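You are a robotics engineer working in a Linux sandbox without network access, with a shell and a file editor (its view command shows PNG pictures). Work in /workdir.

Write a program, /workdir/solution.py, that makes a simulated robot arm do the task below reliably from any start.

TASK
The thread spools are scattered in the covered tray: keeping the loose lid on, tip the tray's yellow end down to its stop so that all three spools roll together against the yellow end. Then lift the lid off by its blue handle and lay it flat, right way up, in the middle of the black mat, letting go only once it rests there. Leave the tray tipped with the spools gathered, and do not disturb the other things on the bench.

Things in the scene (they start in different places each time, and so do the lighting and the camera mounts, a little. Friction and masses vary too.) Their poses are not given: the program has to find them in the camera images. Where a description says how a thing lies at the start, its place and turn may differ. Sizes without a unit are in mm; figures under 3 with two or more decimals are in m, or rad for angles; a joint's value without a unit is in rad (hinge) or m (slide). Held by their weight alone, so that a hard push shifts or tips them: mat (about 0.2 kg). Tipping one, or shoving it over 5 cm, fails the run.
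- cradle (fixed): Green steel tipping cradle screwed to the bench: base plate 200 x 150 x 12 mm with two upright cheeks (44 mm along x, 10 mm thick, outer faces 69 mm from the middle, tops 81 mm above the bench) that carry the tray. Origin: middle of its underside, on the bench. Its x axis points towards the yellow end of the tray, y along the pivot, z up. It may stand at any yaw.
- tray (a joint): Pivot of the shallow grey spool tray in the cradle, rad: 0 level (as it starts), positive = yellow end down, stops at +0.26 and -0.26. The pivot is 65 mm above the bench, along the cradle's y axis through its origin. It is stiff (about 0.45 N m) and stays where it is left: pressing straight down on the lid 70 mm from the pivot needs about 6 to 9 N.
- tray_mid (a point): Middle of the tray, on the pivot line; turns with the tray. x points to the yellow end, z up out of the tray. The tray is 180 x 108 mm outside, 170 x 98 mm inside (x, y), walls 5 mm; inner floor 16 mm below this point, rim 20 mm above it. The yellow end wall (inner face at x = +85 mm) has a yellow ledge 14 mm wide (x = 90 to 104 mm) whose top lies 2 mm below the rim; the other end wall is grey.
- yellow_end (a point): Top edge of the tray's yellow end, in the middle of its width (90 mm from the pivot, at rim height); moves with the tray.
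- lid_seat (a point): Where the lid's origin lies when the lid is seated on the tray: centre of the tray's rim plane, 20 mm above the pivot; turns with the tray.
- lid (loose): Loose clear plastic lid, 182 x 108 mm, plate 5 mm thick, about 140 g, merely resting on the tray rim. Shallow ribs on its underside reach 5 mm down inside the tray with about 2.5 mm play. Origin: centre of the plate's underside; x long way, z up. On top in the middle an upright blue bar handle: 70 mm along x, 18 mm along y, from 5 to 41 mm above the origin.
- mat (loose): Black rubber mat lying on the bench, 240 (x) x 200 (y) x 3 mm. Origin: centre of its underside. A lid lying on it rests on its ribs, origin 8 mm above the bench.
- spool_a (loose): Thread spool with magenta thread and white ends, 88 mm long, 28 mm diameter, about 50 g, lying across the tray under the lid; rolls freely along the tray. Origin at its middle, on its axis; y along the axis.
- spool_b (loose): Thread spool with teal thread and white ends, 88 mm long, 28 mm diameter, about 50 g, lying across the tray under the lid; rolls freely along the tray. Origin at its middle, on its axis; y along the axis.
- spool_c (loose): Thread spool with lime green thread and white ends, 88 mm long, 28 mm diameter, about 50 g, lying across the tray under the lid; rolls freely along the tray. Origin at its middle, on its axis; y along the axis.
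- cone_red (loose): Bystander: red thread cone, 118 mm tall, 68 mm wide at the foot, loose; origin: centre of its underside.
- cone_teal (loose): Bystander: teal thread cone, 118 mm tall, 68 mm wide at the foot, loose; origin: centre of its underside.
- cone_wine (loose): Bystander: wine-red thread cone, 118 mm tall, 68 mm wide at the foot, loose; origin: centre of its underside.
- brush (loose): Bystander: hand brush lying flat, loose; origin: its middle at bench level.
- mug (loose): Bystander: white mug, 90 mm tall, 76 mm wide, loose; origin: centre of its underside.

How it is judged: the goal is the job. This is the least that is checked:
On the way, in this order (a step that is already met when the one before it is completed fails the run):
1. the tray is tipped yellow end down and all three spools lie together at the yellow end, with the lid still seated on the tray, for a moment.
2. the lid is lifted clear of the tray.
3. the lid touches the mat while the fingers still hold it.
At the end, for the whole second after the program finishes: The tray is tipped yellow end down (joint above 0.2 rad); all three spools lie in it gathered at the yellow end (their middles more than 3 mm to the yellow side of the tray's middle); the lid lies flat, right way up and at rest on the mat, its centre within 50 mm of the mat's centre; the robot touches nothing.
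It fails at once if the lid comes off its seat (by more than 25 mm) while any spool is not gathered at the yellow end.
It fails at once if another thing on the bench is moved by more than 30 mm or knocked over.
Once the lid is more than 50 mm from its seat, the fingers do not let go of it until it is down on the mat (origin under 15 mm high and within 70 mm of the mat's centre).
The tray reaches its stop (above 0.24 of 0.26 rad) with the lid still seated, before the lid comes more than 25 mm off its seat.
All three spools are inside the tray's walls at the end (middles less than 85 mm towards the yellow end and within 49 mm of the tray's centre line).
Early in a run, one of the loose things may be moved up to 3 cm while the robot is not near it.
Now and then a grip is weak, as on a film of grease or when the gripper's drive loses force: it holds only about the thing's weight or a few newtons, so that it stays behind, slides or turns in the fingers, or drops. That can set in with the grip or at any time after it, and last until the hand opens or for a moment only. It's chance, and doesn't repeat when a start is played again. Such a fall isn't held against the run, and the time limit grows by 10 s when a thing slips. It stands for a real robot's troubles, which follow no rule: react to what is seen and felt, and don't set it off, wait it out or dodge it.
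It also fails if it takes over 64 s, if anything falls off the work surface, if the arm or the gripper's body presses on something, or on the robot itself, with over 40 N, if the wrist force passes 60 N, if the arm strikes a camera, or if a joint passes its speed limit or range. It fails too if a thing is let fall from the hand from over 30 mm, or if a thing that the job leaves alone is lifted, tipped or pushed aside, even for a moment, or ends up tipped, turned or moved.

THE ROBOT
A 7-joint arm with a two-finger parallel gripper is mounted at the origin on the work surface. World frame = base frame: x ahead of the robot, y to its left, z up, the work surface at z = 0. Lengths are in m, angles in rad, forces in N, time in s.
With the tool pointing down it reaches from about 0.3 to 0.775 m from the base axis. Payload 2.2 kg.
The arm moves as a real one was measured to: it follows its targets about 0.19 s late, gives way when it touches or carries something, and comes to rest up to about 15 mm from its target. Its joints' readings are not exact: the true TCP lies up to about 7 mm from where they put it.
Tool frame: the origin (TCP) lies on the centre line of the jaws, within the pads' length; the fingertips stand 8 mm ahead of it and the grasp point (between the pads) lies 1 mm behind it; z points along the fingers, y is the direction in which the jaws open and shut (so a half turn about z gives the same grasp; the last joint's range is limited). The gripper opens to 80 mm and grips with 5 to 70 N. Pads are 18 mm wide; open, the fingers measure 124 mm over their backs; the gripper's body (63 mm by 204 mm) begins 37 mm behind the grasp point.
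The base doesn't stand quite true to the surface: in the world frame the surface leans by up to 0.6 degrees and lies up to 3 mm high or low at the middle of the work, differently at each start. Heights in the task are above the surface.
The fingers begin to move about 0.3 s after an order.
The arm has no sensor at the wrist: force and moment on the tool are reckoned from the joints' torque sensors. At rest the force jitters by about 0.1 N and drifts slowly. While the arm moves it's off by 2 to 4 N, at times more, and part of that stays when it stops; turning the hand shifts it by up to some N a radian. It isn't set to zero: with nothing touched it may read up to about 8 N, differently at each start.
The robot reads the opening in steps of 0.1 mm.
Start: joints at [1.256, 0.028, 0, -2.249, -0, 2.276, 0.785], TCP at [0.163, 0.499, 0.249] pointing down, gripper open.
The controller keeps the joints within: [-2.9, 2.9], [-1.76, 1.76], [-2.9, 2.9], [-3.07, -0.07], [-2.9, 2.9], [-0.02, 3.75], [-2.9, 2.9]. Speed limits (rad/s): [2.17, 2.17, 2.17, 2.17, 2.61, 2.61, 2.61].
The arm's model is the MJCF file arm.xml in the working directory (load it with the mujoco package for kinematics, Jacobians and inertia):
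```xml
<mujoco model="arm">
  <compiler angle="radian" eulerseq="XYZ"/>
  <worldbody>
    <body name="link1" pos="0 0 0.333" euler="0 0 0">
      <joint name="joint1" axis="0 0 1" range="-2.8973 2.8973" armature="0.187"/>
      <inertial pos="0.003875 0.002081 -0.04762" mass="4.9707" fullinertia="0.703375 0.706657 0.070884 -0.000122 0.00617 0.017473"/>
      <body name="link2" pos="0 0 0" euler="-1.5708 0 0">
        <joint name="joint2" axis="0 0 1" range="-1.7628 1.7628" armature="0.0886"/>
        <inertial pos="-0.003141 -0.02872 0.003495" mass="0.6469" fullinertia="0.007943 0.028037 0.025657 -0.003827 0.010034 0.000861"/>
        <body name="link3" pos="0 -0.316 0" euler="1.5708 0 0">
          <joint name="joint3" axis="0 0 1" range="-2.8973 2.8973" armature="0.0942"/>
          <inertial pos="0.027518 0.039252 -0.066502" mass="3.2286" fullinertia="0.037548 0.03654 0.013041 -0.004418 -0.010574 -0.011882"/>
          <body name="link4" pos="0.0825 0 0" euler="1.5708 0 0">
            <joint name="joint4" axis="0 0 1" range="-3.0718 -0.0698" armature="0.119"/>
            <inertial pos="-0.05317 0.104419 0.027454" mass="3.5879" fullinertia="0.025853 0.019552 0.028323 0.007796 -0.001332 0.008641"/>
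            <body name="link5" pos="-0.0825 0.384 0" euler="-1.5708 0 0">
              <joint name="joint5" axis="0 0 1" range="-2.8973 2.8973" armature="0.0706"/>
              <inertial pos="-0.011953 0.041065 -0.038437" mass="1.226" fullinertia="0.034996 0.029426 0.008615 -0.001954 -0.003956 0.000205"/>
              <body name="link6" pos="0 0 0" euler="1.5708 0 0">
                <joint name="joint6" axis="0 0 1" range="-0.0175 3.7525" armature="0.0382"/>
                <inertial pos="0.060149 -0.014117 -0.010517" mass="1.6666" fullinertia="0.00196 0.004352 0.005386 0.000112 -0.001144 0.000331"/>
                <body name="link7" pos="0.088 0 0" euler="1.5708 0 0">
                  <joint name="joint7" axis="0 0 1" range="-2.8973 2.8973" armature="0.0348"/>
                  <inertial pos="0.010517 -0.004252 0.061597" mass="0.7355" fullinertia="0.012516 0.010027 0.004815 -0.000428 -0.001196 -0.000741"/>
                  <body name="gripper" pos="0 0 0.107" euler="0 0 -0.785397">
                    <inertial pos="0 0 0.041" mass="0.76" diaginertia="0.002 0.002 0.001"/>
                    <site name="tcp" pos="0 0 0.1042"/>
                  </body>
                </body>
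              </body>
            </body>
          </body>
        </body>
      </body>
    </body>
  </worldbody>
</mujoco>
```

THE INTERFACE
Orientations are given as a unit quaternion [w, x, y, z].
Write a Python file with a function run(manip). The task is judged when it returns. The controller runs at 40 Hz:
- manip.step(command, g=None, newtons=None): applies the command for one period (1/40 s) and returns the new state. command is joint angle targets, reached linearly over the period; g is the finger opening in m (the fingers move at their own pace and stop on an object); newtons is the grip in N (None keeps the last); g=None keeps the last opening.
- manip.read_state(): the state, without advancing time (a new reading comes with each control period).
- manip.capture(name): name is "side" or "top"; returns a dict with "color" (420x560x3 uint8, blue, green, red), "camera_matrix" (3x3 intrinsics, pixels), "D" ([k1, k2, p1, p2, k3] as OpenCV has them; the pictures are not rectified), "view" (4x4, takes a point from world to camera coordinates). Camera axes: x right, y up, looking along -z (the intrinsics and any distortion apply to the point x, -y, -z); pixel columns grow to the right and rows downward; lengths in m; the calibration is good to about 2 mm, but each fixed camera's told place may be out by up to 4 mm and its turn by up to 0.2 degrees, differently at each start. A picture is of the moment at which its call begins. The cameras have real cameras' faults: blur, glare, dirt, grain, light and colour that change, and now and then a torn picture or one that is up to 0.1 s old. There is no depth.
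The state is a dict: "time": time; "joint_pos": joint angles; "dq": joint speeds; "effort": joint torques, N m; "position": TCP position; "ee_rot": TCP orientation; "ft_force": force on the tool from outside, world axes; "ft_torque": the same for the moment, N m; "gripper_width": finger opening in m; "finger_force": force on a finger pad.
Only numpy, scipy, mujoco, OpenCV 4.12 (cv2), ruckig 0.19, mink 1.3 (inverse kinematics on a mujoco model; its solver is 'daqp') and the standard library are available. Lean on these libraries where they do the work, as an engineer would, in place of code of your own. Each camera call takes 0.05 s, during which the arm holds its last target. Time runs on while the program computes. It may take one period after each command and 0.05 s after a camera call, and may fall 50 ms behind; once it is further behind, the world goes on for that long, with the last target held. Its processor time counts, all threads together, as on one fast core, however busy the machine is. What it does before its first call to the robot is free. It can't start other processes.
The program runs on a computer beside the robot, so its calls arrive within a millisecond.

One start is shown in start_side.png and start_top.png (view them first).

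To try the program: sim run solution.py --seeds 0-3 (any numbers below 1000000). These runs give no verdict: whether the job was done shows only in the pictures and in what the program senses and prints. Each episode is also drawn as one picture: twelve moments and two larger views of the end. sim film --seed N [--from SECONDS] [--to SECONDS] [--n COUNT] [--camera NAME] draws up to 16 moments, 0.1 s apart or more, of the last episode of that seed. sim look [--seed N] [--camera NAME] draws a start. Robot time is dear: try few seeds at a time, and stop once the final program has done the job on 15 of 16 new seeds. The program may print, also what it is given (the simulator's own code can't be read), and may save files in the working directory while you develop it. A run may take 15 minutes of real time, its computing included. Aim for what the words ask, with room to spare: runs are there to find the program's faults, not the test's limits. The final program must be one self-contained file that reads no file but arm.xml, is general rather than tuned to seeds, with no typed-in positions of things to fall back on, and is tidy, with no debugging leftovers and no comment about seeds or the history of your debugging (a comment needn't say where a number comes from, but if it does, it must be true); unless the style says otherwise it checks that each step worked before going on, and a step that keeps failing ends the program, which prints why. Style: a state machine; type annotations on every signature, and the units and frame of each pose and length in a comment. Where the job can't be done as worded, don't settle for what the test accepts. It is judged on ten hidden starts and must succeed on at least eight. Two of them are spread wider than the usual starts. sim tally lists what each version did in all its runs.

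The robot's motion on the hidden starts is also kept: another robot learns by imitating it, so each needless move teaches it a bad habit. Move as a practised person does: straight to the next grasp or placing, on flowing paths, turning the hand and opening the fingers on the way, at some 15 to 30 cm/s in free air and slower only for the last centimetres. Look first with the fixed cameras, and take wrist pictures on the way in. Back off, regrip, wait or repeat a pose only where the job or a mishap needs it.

View /workdir/start_side.png

View /workdir/start_top.png

```bash
cd /workdir; ls -la; sim --help; sim run --help; sim look --help; sim film --help; nproc; python -V
```

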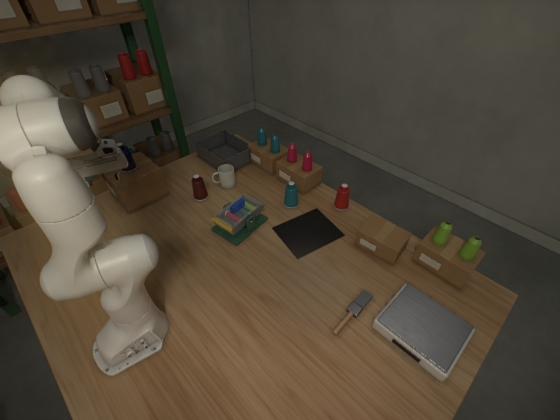

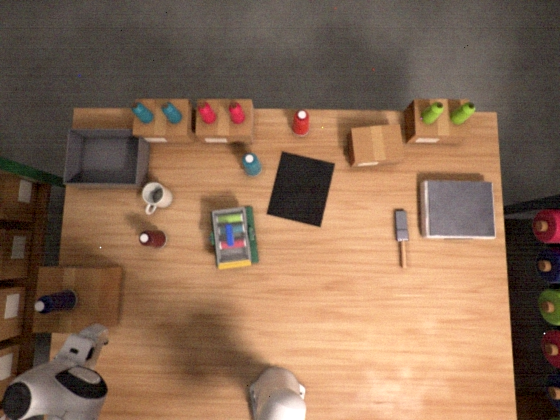

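```text
total 648
drwxr-xr-x  3 agent agent   4096 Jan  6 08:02 .
drwxr-xr-x 23 root  root    4096 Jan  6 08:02 ..
-rw-r--r--  1 agent agent   2543 Jan  1  1970 arm.xml
drwxr-xr-x  2 agent agent   4096 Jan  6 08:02 pics
-rw-r--r--  1 agent agent 250617 Jan  1  1970 start_side.png
-rw-r--r--  1 agent agent 390960 Jan  1  1970 start_top.png
usage: sim [-h] {run,look,film,tally} ...

positional arguments:
  {run,look,film,tally}

options:
  -h, --help            show this help message and exit
usage: sim run [-h] [--seeds SEEDS] [--film] program

positional arguments:
  program

options:
  -h, --help     show this help message and exit
  --seeds SEEDS
  --film
usage: sim look [-h] [--seed SEED] [--camera CAMERA]

options:
  -h, --help       show this help message and exit
  --seed SEED
  --camera CAMERA
usage: sim film [-h] [--seed SEED] [--from START] [--to STOP] [--n N]
                [--camera CAMERA]

options:
  -h, --help       show this help message and exit
  --seed SEED
  --from START
  --to STOP
  --n N
  --camera CAMERA
4
Python 3.13.15
```

```bash
cd /workdir; for s in 0 1 2; do sim look --seed $s; done; sim look --seed 3 --camera top; ls -la pics; sim tally; python -c "import matplotlib; print(matplotlib.__version__)"; pip list 2>/dev/null
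```

```text
picture: /workdir/pics/look_1.png
picture: /workdir/pics/look_2.png
picture: /workdir/pics/look_3.png
picture: /workdir/pics/look_4.png
total 1112
drwxr-xr-x 2 agent agent   4096 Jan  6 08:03 .
drwxr-xr-x 3 agent agent   4096 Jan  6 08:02 ..
-rw-r--r-- 1 agent agent 278392 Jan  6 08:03 look_1.png
-rw-r--r-- 1 agent agent 267661 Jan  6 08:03 look_2.png
-rw-r--r-- 1 agent agent 279464 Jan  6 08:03 look_3.png
-rw-r--r-- 1 agent agent 297666 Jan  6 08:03 look_4.png
no runs yet
Traceback (most recent call last):
  File "<string>", line 1, in <module>
    import matplotlib; print(matplotlib.__version__)
    ^^^^^^^^^^^^^^^^^
ModuleNotFoundError: No module named 'matplotlib'
```

View /workdir/pics/look_1.png

View /workdir/pics/look_4.png

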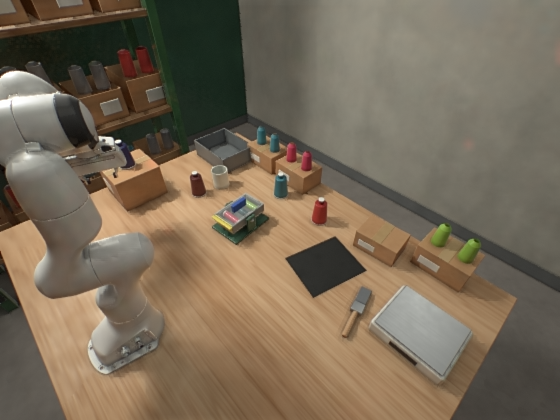

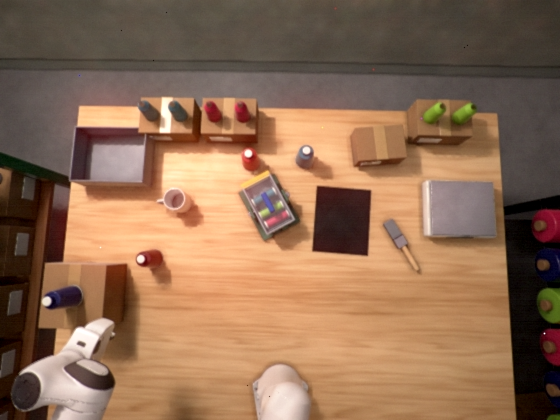

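```bash
cd /workdir; mkdir -p dev data; cat > dev/grab.py <<'E'
import numpy as np, pickle, time, os
def run(manip):
    out={'state':manip.read_state(),'caps':[]}
    for i in range(3):
        for n in ('top','side'):
            c=manip.capture(n); c=dict(c); c['name']=n; out['caps'].append(c)
    n=len(os.listdir('/workdir/data'))
    pickle.dump(out,open('/workdir/data/g_%d.pkl'%time.time_ns(),'wb'))
    np.set_printoptions(precision=4,suppress=True)
    print(out['state'])
    for c in out['caps'][:2]: print(c['camera_matrix'],c['D'],np.linalg.inv(c['view']))
E
sim run dev/grab.py --seeds 0-7; ls data pics; sim tally
```

```text
seed 0: ran (1.6 s)
  peaks (forces smoothed over 0.04 s; joint_speed as a share of its limit): {'wrist_N': 0.03, 'joint_speed': 0.0}
  printed:
    {'time': 0.0, 'joint_pos': array([ 1.2559,  0.0304,  0.0001, -2.2494, -0.    ,  2.2761,  0.7854]), 'dq': array([-0.0027, -0.0014, -0.0025, -0.0006,  0.0009,  0.0043,  0.0003]), 'effort': array([  0.9951, -31.9519,   1.0868,  21.6393,   0.7855,   1.7968,
            -0.1183]), 'position': array([0.1624, 0.4987, 0.2474]), 'ee_rot': array([ 0.0011,  0.8092,  0.5875, -0.0015]), 'ft_force': array([ 2.791 ,  3.1309, -5.1017]), 'ft_torque': array([ 0.4086, -0.6961, -0.2045]), 'finger_force': 0.0, 'gripper_width': 0.080496}
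    [[342.4925   0.     279.115 ]
     [  0.     342.0987 208.6513]
     [  0.       0.       1.    ]] [-0.0547  0.0615  0.0004  0.0008 -0.0205] [[-0.0059  0.9883 -0.1524  0.4453]
     [-1.     -0.0064 -0.0026 -0.0164]
     [-0.0035  0.1524  0.9883  1.2084]
     [ 0.      0.      0.      1.    ]]
    [[306.5242   0.     284.5283]
     [  0.     306.5242 218.3142]
     [  0.       0.       1.    ]] [0. 0. 0. 0. 0.] [[ 0.7196  0.4803 -0.5014  0.0051]
     [-0.6944  0.501  -0.5166 -0.6486]
     [ 0.0031  0.7199  0.694   0.9334]
     [ 0.      0.      0.      1.    ]]
seed 1: ran (1.6 s)
  peaks (forces smoothed over 0.04 s; joint_speed as a share of its limit): {'wrist_N': 0.05, 'joint_speed': 0.0}
  printed:
    {'time': 0.0, 'joint_pos': array([ 1.2559,  0.0305,  0.0001, -2.2494,  0.    ,  2.2761,  0.7854]), 'dq': array([-0.0023, -0.0002,  0.003 ,  0.0029,  0.0019,  0.0021,  0.0011]), 'effort': array([  0.6056, -30.4497,   0.7003,  23.4132,   0.4108,   3.2163,
            -0.1173]), 'position': array([0.1624, 0.4987, 0.2474]), 'ee_rot': array([ 0.0011,  0.8092,  0.5875, -0.0015]), 'ft_force': array([-0.1508, -4.5772, -1.3585]), 'ft_torque': array([-0.2162,  0.0618, -0.2007]), 'finger_force': 0.0, 'gripper_width': 0.080496}
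    [[342.4925   0.     279.115 ]
     [  0.     342.0987 208.6513]
     [  0.       0.       1.    ]] [-0.0547  0.0615  0.0004  0.0008 -0.0205] [[-0.02    0.988  -0.1529  0.4403]
     [-0.9998 -0.0201  0.0011  0.0008]
     [-0.0019  0.1529  0.9882  1.2297]
     [ 0.      0.      0.      1.    ]]
    [[306.5242   0.     284.5283]
     [  0.     306.5242 218.3142]
     [  0.       0.       1.    ]] [0. 0. 0. 0. 0.] [[ 0.702   0.5166 -0.4902  0.0123]
     [-0.7118  0.4854 -0.5077 -0.6283]
     [-0.0244  0.7053  0.7085  0.9536]
     [ 0.      0.      0.      1.    ]]
seed 2: ran (1.6 s)
  peaks (forces smoothed over 0.04 s; joint_speed as a share of its limit): {'wrist_N': 0.03, 'joint_speed': 0.0}
  printed:
    {'time': 0.0, 'joint_pos': array([ 1.2559,  0.0304,  0.0001, -2.2494, -0.    ,  2.2761,  0.7854]), 'dq': array([ 0.0016,  0.0011,  0.0014, -0.0027,  0.0009,  0.0006,  0.0004]), 'effort': array([ -0.0541, -32.3085,  -0.0263,  23.3199,   0.176 ,   2.79  ,
             0.0099]), 'position': array([0.1624, 0.4987, 0.2474]), 'ee_rot': array([ 0.0011,  0.8092,  0.5875, -0.0015]), 'ft_force': array([-0.2286, -0.4349, -4.802 ]), 'ft_torque': array([ 0.1604,  0.3351, -0.0394]), 'finger_force': 0.0, 'gripper_width': 0.080496}
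    [[342.4925   0.     279.115 ]
     [  0.     342.0987 208.6513]
     [  0.       0.       1.    ]] [-0.0547  0.0615  0.0004  0.0008 -0.0205] [[ 0.0147  0.9874 -0.1575  0.4376]
     [-0.9997  0.0178  0.0182  0.0095]
     [ 0.0208  0.1571  0.9874  1.2307]
     [ 0.      0.      0.      1.    ]]
    [[306.5242   0.     284.5283]
     [  0.     306.5242 218.3142]
     [  0.       0.       1.    ]] [0. 0. 0. 0. 0.] [[ 0.7     0.5035 -0.5063 -0.0015]
     [-0.7141  0.498  -0.492  -0.6328]
     [ 0.0044  0.706   0.7082  0.9637]
     [ 0.      0.      0.      1.    ]]
seed 3: ran (1.6 s)
  peaks (forces smoothed over 0.04 s; joint_speed as a share of its limit): {'wrist_N': 0.05, 'joint_speed': 0.0}
  printed:
    {'time': 0.0, 'joint_pos': array([ 1.2559,  0.0305,  0.0001, -2.2494,  0.    ,  2.2761,  0.7854]), 'dq': array([ 0.0002,  0.0015, -0.0006, -0.0014, -0.0001, -0.0017, -0.0001]), 'effort': array([  1.1098, -28.4598,   1.125 ,  19.4907,   0.5717,   1.8286,
             0.0442]), 'position': array([0.1624, 0.4987, 0.2474]), 'ee_rot': array([ 0.0011,  0.8092,  0.5875, -0.0015]), 'ft_force': array([1.9619, 1.0486, 2.2467]), 'ft_torque': array([ 0.1448, -0.1729, -0.0515]), 'finger_force': 0.0, 'gripper_width': 0.080496}
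    [[342.4925   0.     279.115 ]
     [  0.     342.0987 208.6513]
     [  0.       0.       1.    ]] [-0.0547  0.0615  0.0004  0.0008 -0.0205] [[ 0.0233  0.9904 -0.1363  0.4408]
     [-0.9997  0.0216 -0.0141 -0.0024]
     [-0.011   0.1366  0.9906  1.2288]
     [ 0.      0.      0.      1.    ]]
    [[306.5242   0.     284.5283]
     [  0.     306.5242 218.3142]
     [  0.       0.       1.    ]] [0. 0. 0. 0. 0.] [[ 0.7027  0.4841 -0.5214 -0.0247]
     [-0.7113  0.493  -0.5009 -0.6241]
     [ 0.0145  0.7229  0.6908  0.9235]
     [ 0.      0.      0.      1.    ]]
seed 4: ran (1.6 s)
  peaks (forces smoothed over 0.04 s; joint_speed as a share of its limit): {'wrist_N': 0.03, 'joint_speed': 0.0}
  printed:
    {'time': 0.0, 'joint_pos': array([ 1.2559,  0.0305,  0.0001, -2.2494,  0.    ,  2.2761,  0.7854]), 'dq': array([-0.0008, -0.0016, -0.0012,  0.0006,  0.0011, -0.0006, -0.0002]), 'effort': array([ -2.6054, -30.6928,  -2.5903,  23.2245,  -0.548 ,   3.3321,
            -0.3299]), 'position': array([0.1624, 0.4987, 0.2474]), 'ee_rot': array([ 0.0011,  0.8092,  0.5875, -0.0015]), 'ft_force': array([-6.0809, -1.4696, -1.287 ]), 'ft_torque': array([-0.143 ,  0.9371, -0.3634]), 'finger_force': 0.0, 'gripper_width': 0.080496}
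    [[342.4925   0.     279.115 ]
     [  0.     342.0987 208.6513]
     [  0.       0.       1.    ]] [-0.0547  0.0615  0.0004  0.0008 -0.0205] [[ 0.0131  0.9875 -0.1572  0.438 ]
     [-0.9998  0.0111 -0.0137 -0.0105]
     [-0.0118  0.1574  0.9875  1.2367]
     [ 0.      0.      0.      1.    ]]
    [[306.5242   0.     284.5283]
     [  0.     306.5242 218.3142]
     [  0.       0.       1.    ]] [0. 0. 0. 0. 0.] [[ 0.7433  0.4815 -0.4645  0.0259]
     [-0.669   0.532  -0.5191 -0.6536]
     [-0.0028  0.6965  0.7175  0.9704]
     [ 0.      0.      0.      1.    ]]
seed 5: ran (1.6 s)
  peaks (forces smoothed over 0.04 s; joint_speed as a share of its limit): {'wrist_N': 0.04, 'joint_speed': 0.0}
  printed:
    {'time': 0.0, 'joint_pos': array([ 1.2559,  0.0304,  0.0001, -2.2494,  0.    ,  2.2761,  0.7854]), 'dq': array([-0.0013, -0.002 ,  0.0007, -0.0002,  0.0009, -0.0032, -0.0015]), 'effort': array([ -0.3026, -31.225 ,  -0.2385,  23.3327,   1.2188,   3.6511,
             0.7509]), 'position': array([0.1624, 0.4987, 0.2474]), 'ee_rot': array([ 0.0011,  0.8092,  0.5875, -0.0015]), 'ft_force': array([-0.2127, -3.3445, -0.9899]), 'ft_torque': array([-0.9484, -0.1312,  0.6539]), 'finger_force': 0.0, 'gripper_width': 0.080496}
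    [[342.4925   0.     279.115 ]
     [  0.     342.0987 208.6513]
     [  0.       0.       1.    ]] [-0.0547  0.0615  0.0004  0.0008 -0.0205] [[-0.0148  0.9889 -0.1476  0.4392]
     [-0.9999 -0.0134  0.0103  0.0022]
     [ 0.0082  0.1477  0.989   1.219 ]
     [ 0.      0.      0.      1.    ]]
    [[306.5242   0.     284.5283]
     [  0.     306.5242 218.3142]
     [  0.       0.       1.    ]] [0. 0. 0. 0. 0.] [[ 0.6946  0.5091 -0.5083 -0.0113]
     [-0.7189  0.4657 -0.516  -0.6401]
     [-0.026   0.7239  0.6895  0.9465]
     [ 0.      0.      0.      1.    ]]
seed 6: ran (1.6 s)
  peaks (forces smoothed over 0.04 s; joint_speed as a share of its limit): {'wrist_N': 0.04, 'joint_speed': 0.0}
  printed:
    {'time': 0.0, 'joint_pos': array([ 1.2559,  0.0305,  0.0001, -2.2494, -0.    ,  2.2761,  0.7854]), 'dq': array([ 0.0001, -0.0022, -0.0009,  0.    ,  0.0003, -0.0009,  0.0002]), 'effort': array([ -1.7308, -28.933 ,  -1.6968,  19.1718,   0.4265,   1.2857,
             0.4313]), 'position': array([0.1624, 0.4987, 0.2474]), 'ee_rot': array([ 0.0011,  0.8092,  0.5875, -0.0015]), 'ft_force': array([-0.7121,  4.8753,  0.3581]), 'ft_torque': array([0.6651, 0.0705, 0.372 ]), 'finger_force': 0.0, 'gripper_width': 0.080496}
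    [[342.4925   0.     279.115 ]
     [  0.     342.0987 208.6513]
     [  0.       0.       1.    ]] [-0.0547  0.0615  0.0004  0.0008 -0.0205] [[ 0.0119  0.9916 -0.1286  0.4758]
     [-0.9999  0.0118 -0.0012 -0.016 ]
     [ 0.0004  0.1287  0.9917  1.2241]
     [ 0.      0.      0.      1.    ]]
    [[306.5242   0.     284.5283]
     [  0.     306.5242 218.3142]
     [  0.       0.       1.    ]] [0. 0. 0. 0. 0.] [[ 0.7368  0.4647 -0.4911  0.0127]
     [-0.6759  0.523  -0.5192 -0.6463]
     [ 0.0156  0.7145  0.6995  0.9514]
     [ 0.      0.      0.      1.    ]]
seed 7: ran (1.6 s)
  peaks (forces smoothed over 0.04 s; joint_speed as a share of its limit): {'wrist_N': 0.05, 'joint_speed': 0.0}
  printed:
    {'time': 0.0, 'joint_pos': array([ 1.2559,  0.0304,  0.0001, -2.2494,  0.    ,  2.2761,  0.7854]), 'dq': array([ 0.0001,  0.0003,  0.0022, -0.0011,  0.0011,  0.0015, -0.001 ]), 'effort': array([  1.1936, -30.1263,   1.1375,  22.2551,   0.7072,   2.9238,
             0.1104]), 'position': array([0.1624, 0.4987, 0.2474]), 'ee_rot': array([ 0.0011,  0.8092,  0.5875, -0.0015]), 'ft_force': array([ 1.1644, -3.2911,  0.0988]), 'ft_torque': array([-0.3768, -0.1292,  0.0289]), 'finger_force': 0.0, 'gripper_width': 0.080496}
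    [[342.4925   0.     279.115 ]
     [  0.     342.0987 208.6513]
     [  0.       0.       1.    ]] [-0.0547  0.0615  0.0004  0.0008 -0.0205] [[ 0.0287  0.9854 -0.1677  0.4217]
     [-0.9994  0.0249 -0.0247 -0.0181]
     [-0.0202  0.1683  0.9855  1.2123]
     [ 0.      0.      0.      1.    ]]
    [[306.5242   0.     284.5283]
     [  0.     306.5242 218.3142]
     [  0.       0.       1.    ]] [0. 0. 0. 0. 0.] [[ 0.7144  0.4995 -0.49   -0.0175]
     [-0.6993  0.4866 -0.5236 -0.6564]
     [-0.0231  0.7168  0.6969  0.9466]
     [ 0.      0.      0.      1.    ]]
8 run
data:
g_1799222627316314888.pkl
g_1799222627593497199.pkl
g_1799222628074346714.pkl
g_1799222628166641482.pkl
g_1799222632952934988.pkl
g_1799222633099414565.pkl
g_1799222633655311807.pkl
g_1799222633965428383.pkl

pics:
look_1.png
look_2.png
look_3.png
look_4.png
version 1, dev/grab.py: 8 runs, on seeds 0-7; peak wrist force 0 N, highest fall 0 mm, largest shift of a thing to be left alone 0 mm
The program as it stands hasn't run.
```

```bash
cd /workdir; cat > dev/show.py <<'E'
import pickle,glob,cv2,numpy as np
fs=sorted(glob.glob('data/g_*.pkl'))
D=[pickle.load(open(f,'rb')) for f in fs]
for k,n in enumerate(('top','side')):
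    ims=[d['caps'][k]['color'] for d in D]
    cv2.imwrite(f'pics/all_{n}.png',np.vstack([np.hstack(ims[i:i+3]+[np.zeros_like(ims[0])]*(3-len(ims[i:i+3]))) for i in range(0,len(ims),3)]))
E
python dev/show.py
```

View /workdir/pics/all_top.png

View /workdir/pics/all_side.png

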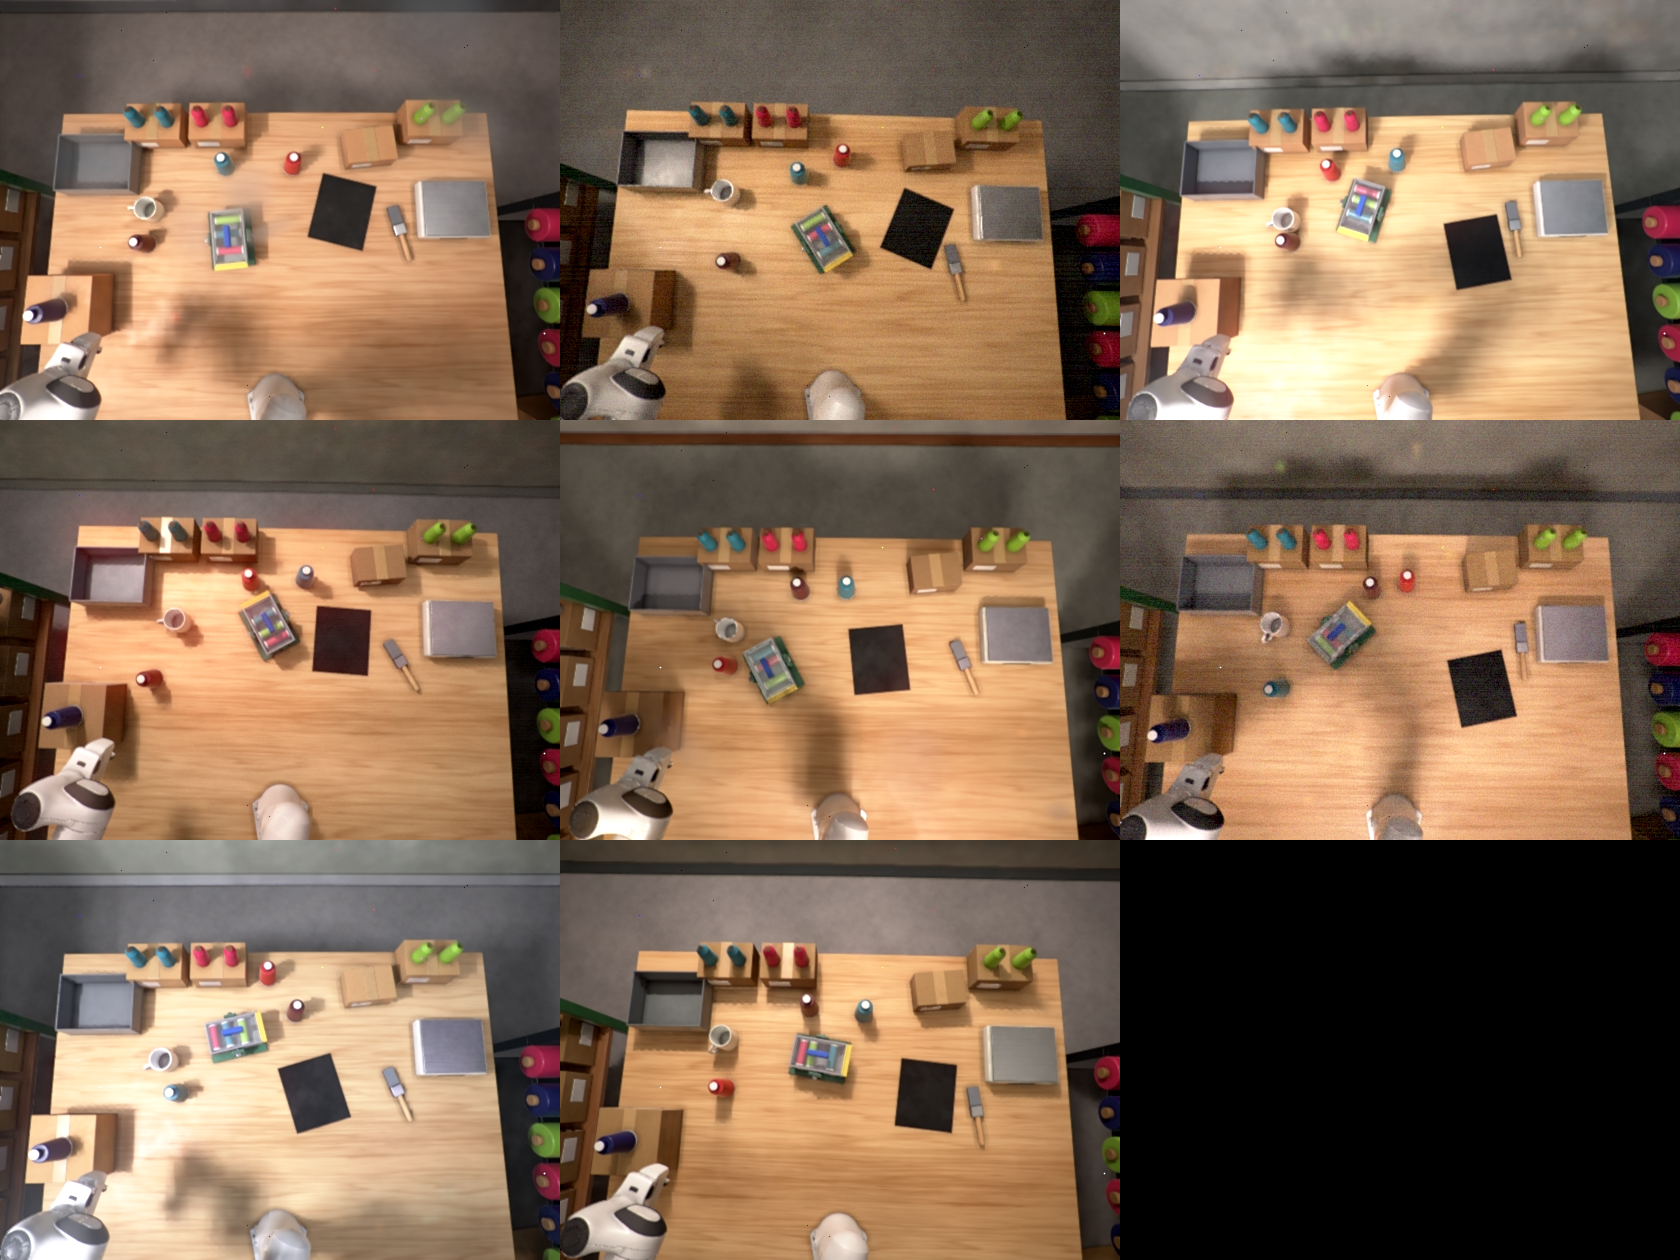

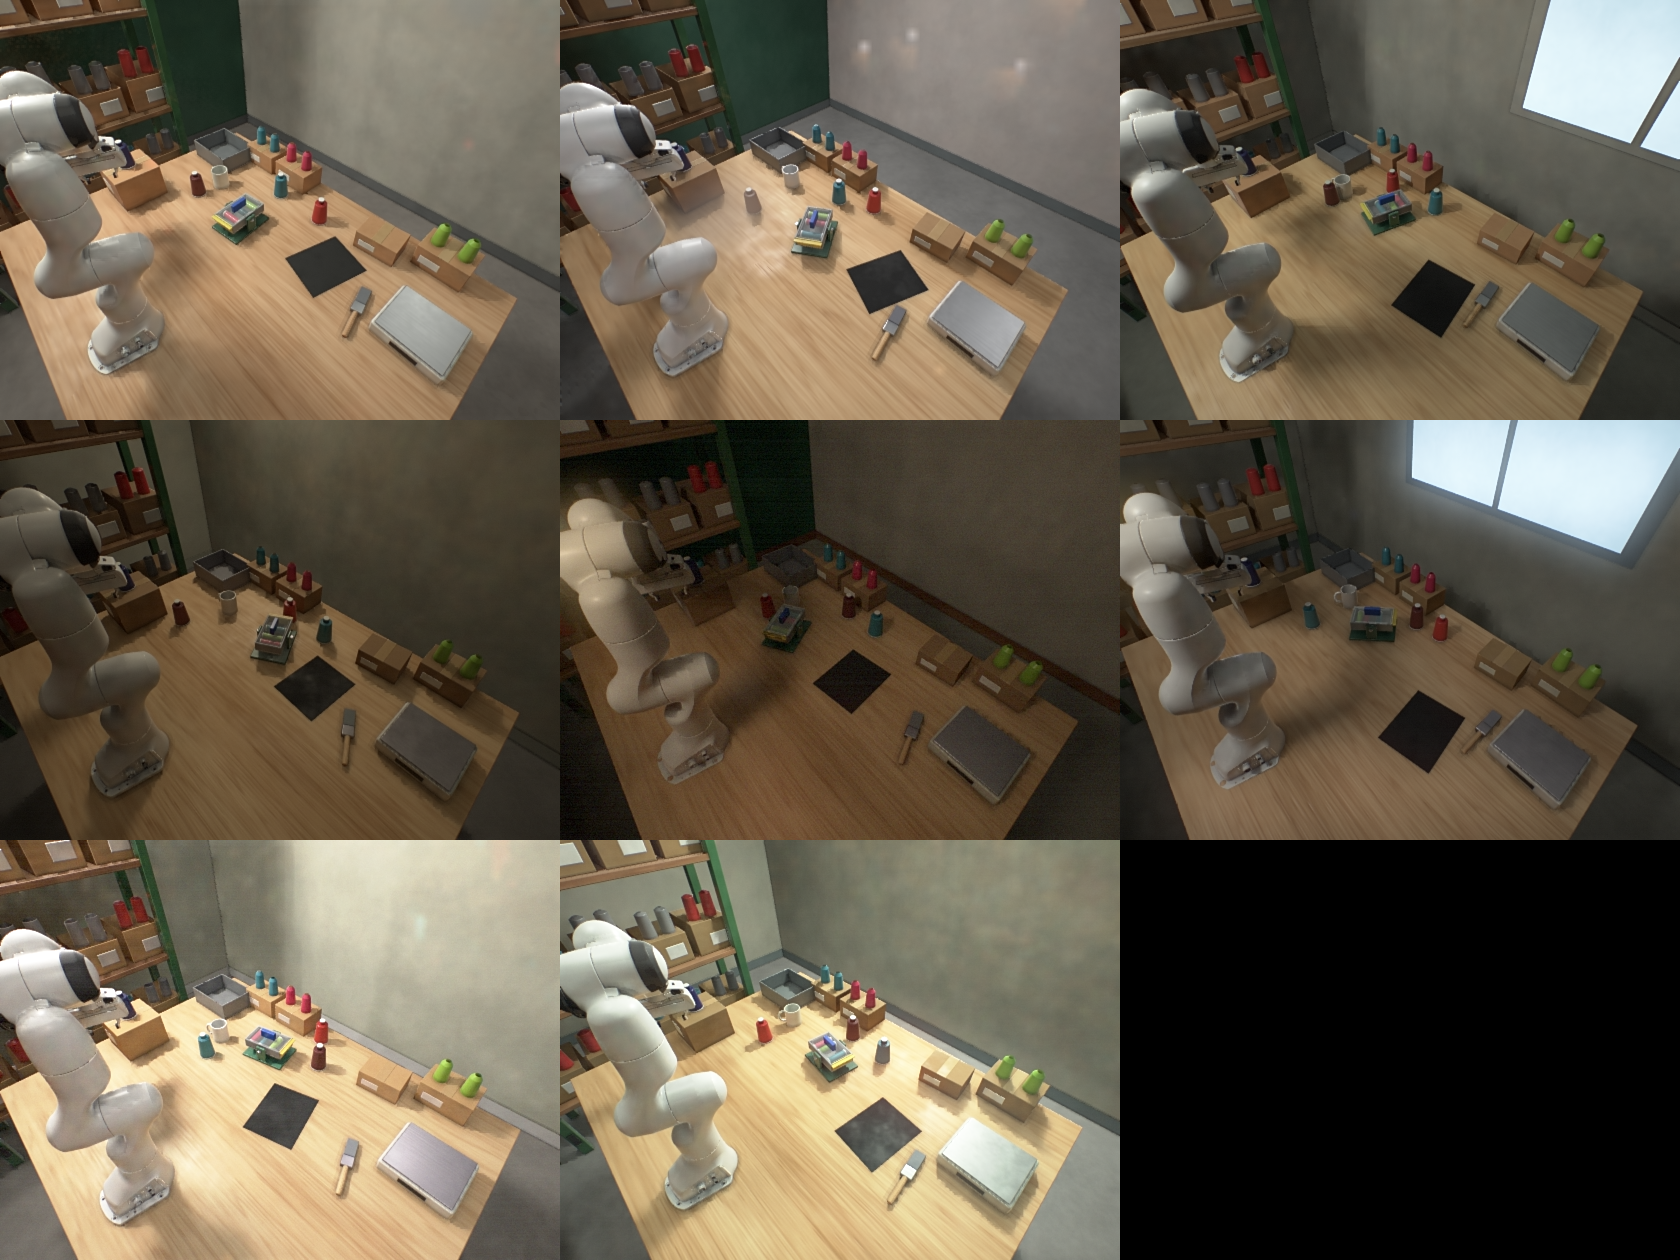

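```bash
cd /workdir; cat > dev/zoom.py <<'E'
import pickle,glob,cv2,numpy as np
fs=sorted(glob.glob('data/g_*.pkl'))
D=[pickle.load(open(f,'rb')) for f in fs]
ct=[(230,238),(263,239),(243,210),(268,206),(212,250),(222,215),(237,196),(261,218)]
cs=[(240,217),(254,232),(268,212),(274,218),(226,208),(253,202),(270,205),(270,215)]
rows=[]
for k,cc in ((0,ct),(1,cs)):
    t=[]
    for d,c in zip(D,cc):
        im=d['caps'][k]['color'][c[1]-45:c[1]+45,c[0]-45:c[0]+45]
        if k: im=np.clip(im*(130/im.mean()),0,255).astype(np.uint8)
        t.append(cv2.resize(im,None,fx=5,fy=5,interpolation=cv2.INTER_CUBIC))
    rows+= [np.hstack(t[:4]),np.hstack(t[4:])]
cv2.imwrite('pics/z.png',np.vstack(rows))
E
python dev/zoom.py
```

View /workdir/pics/z.png

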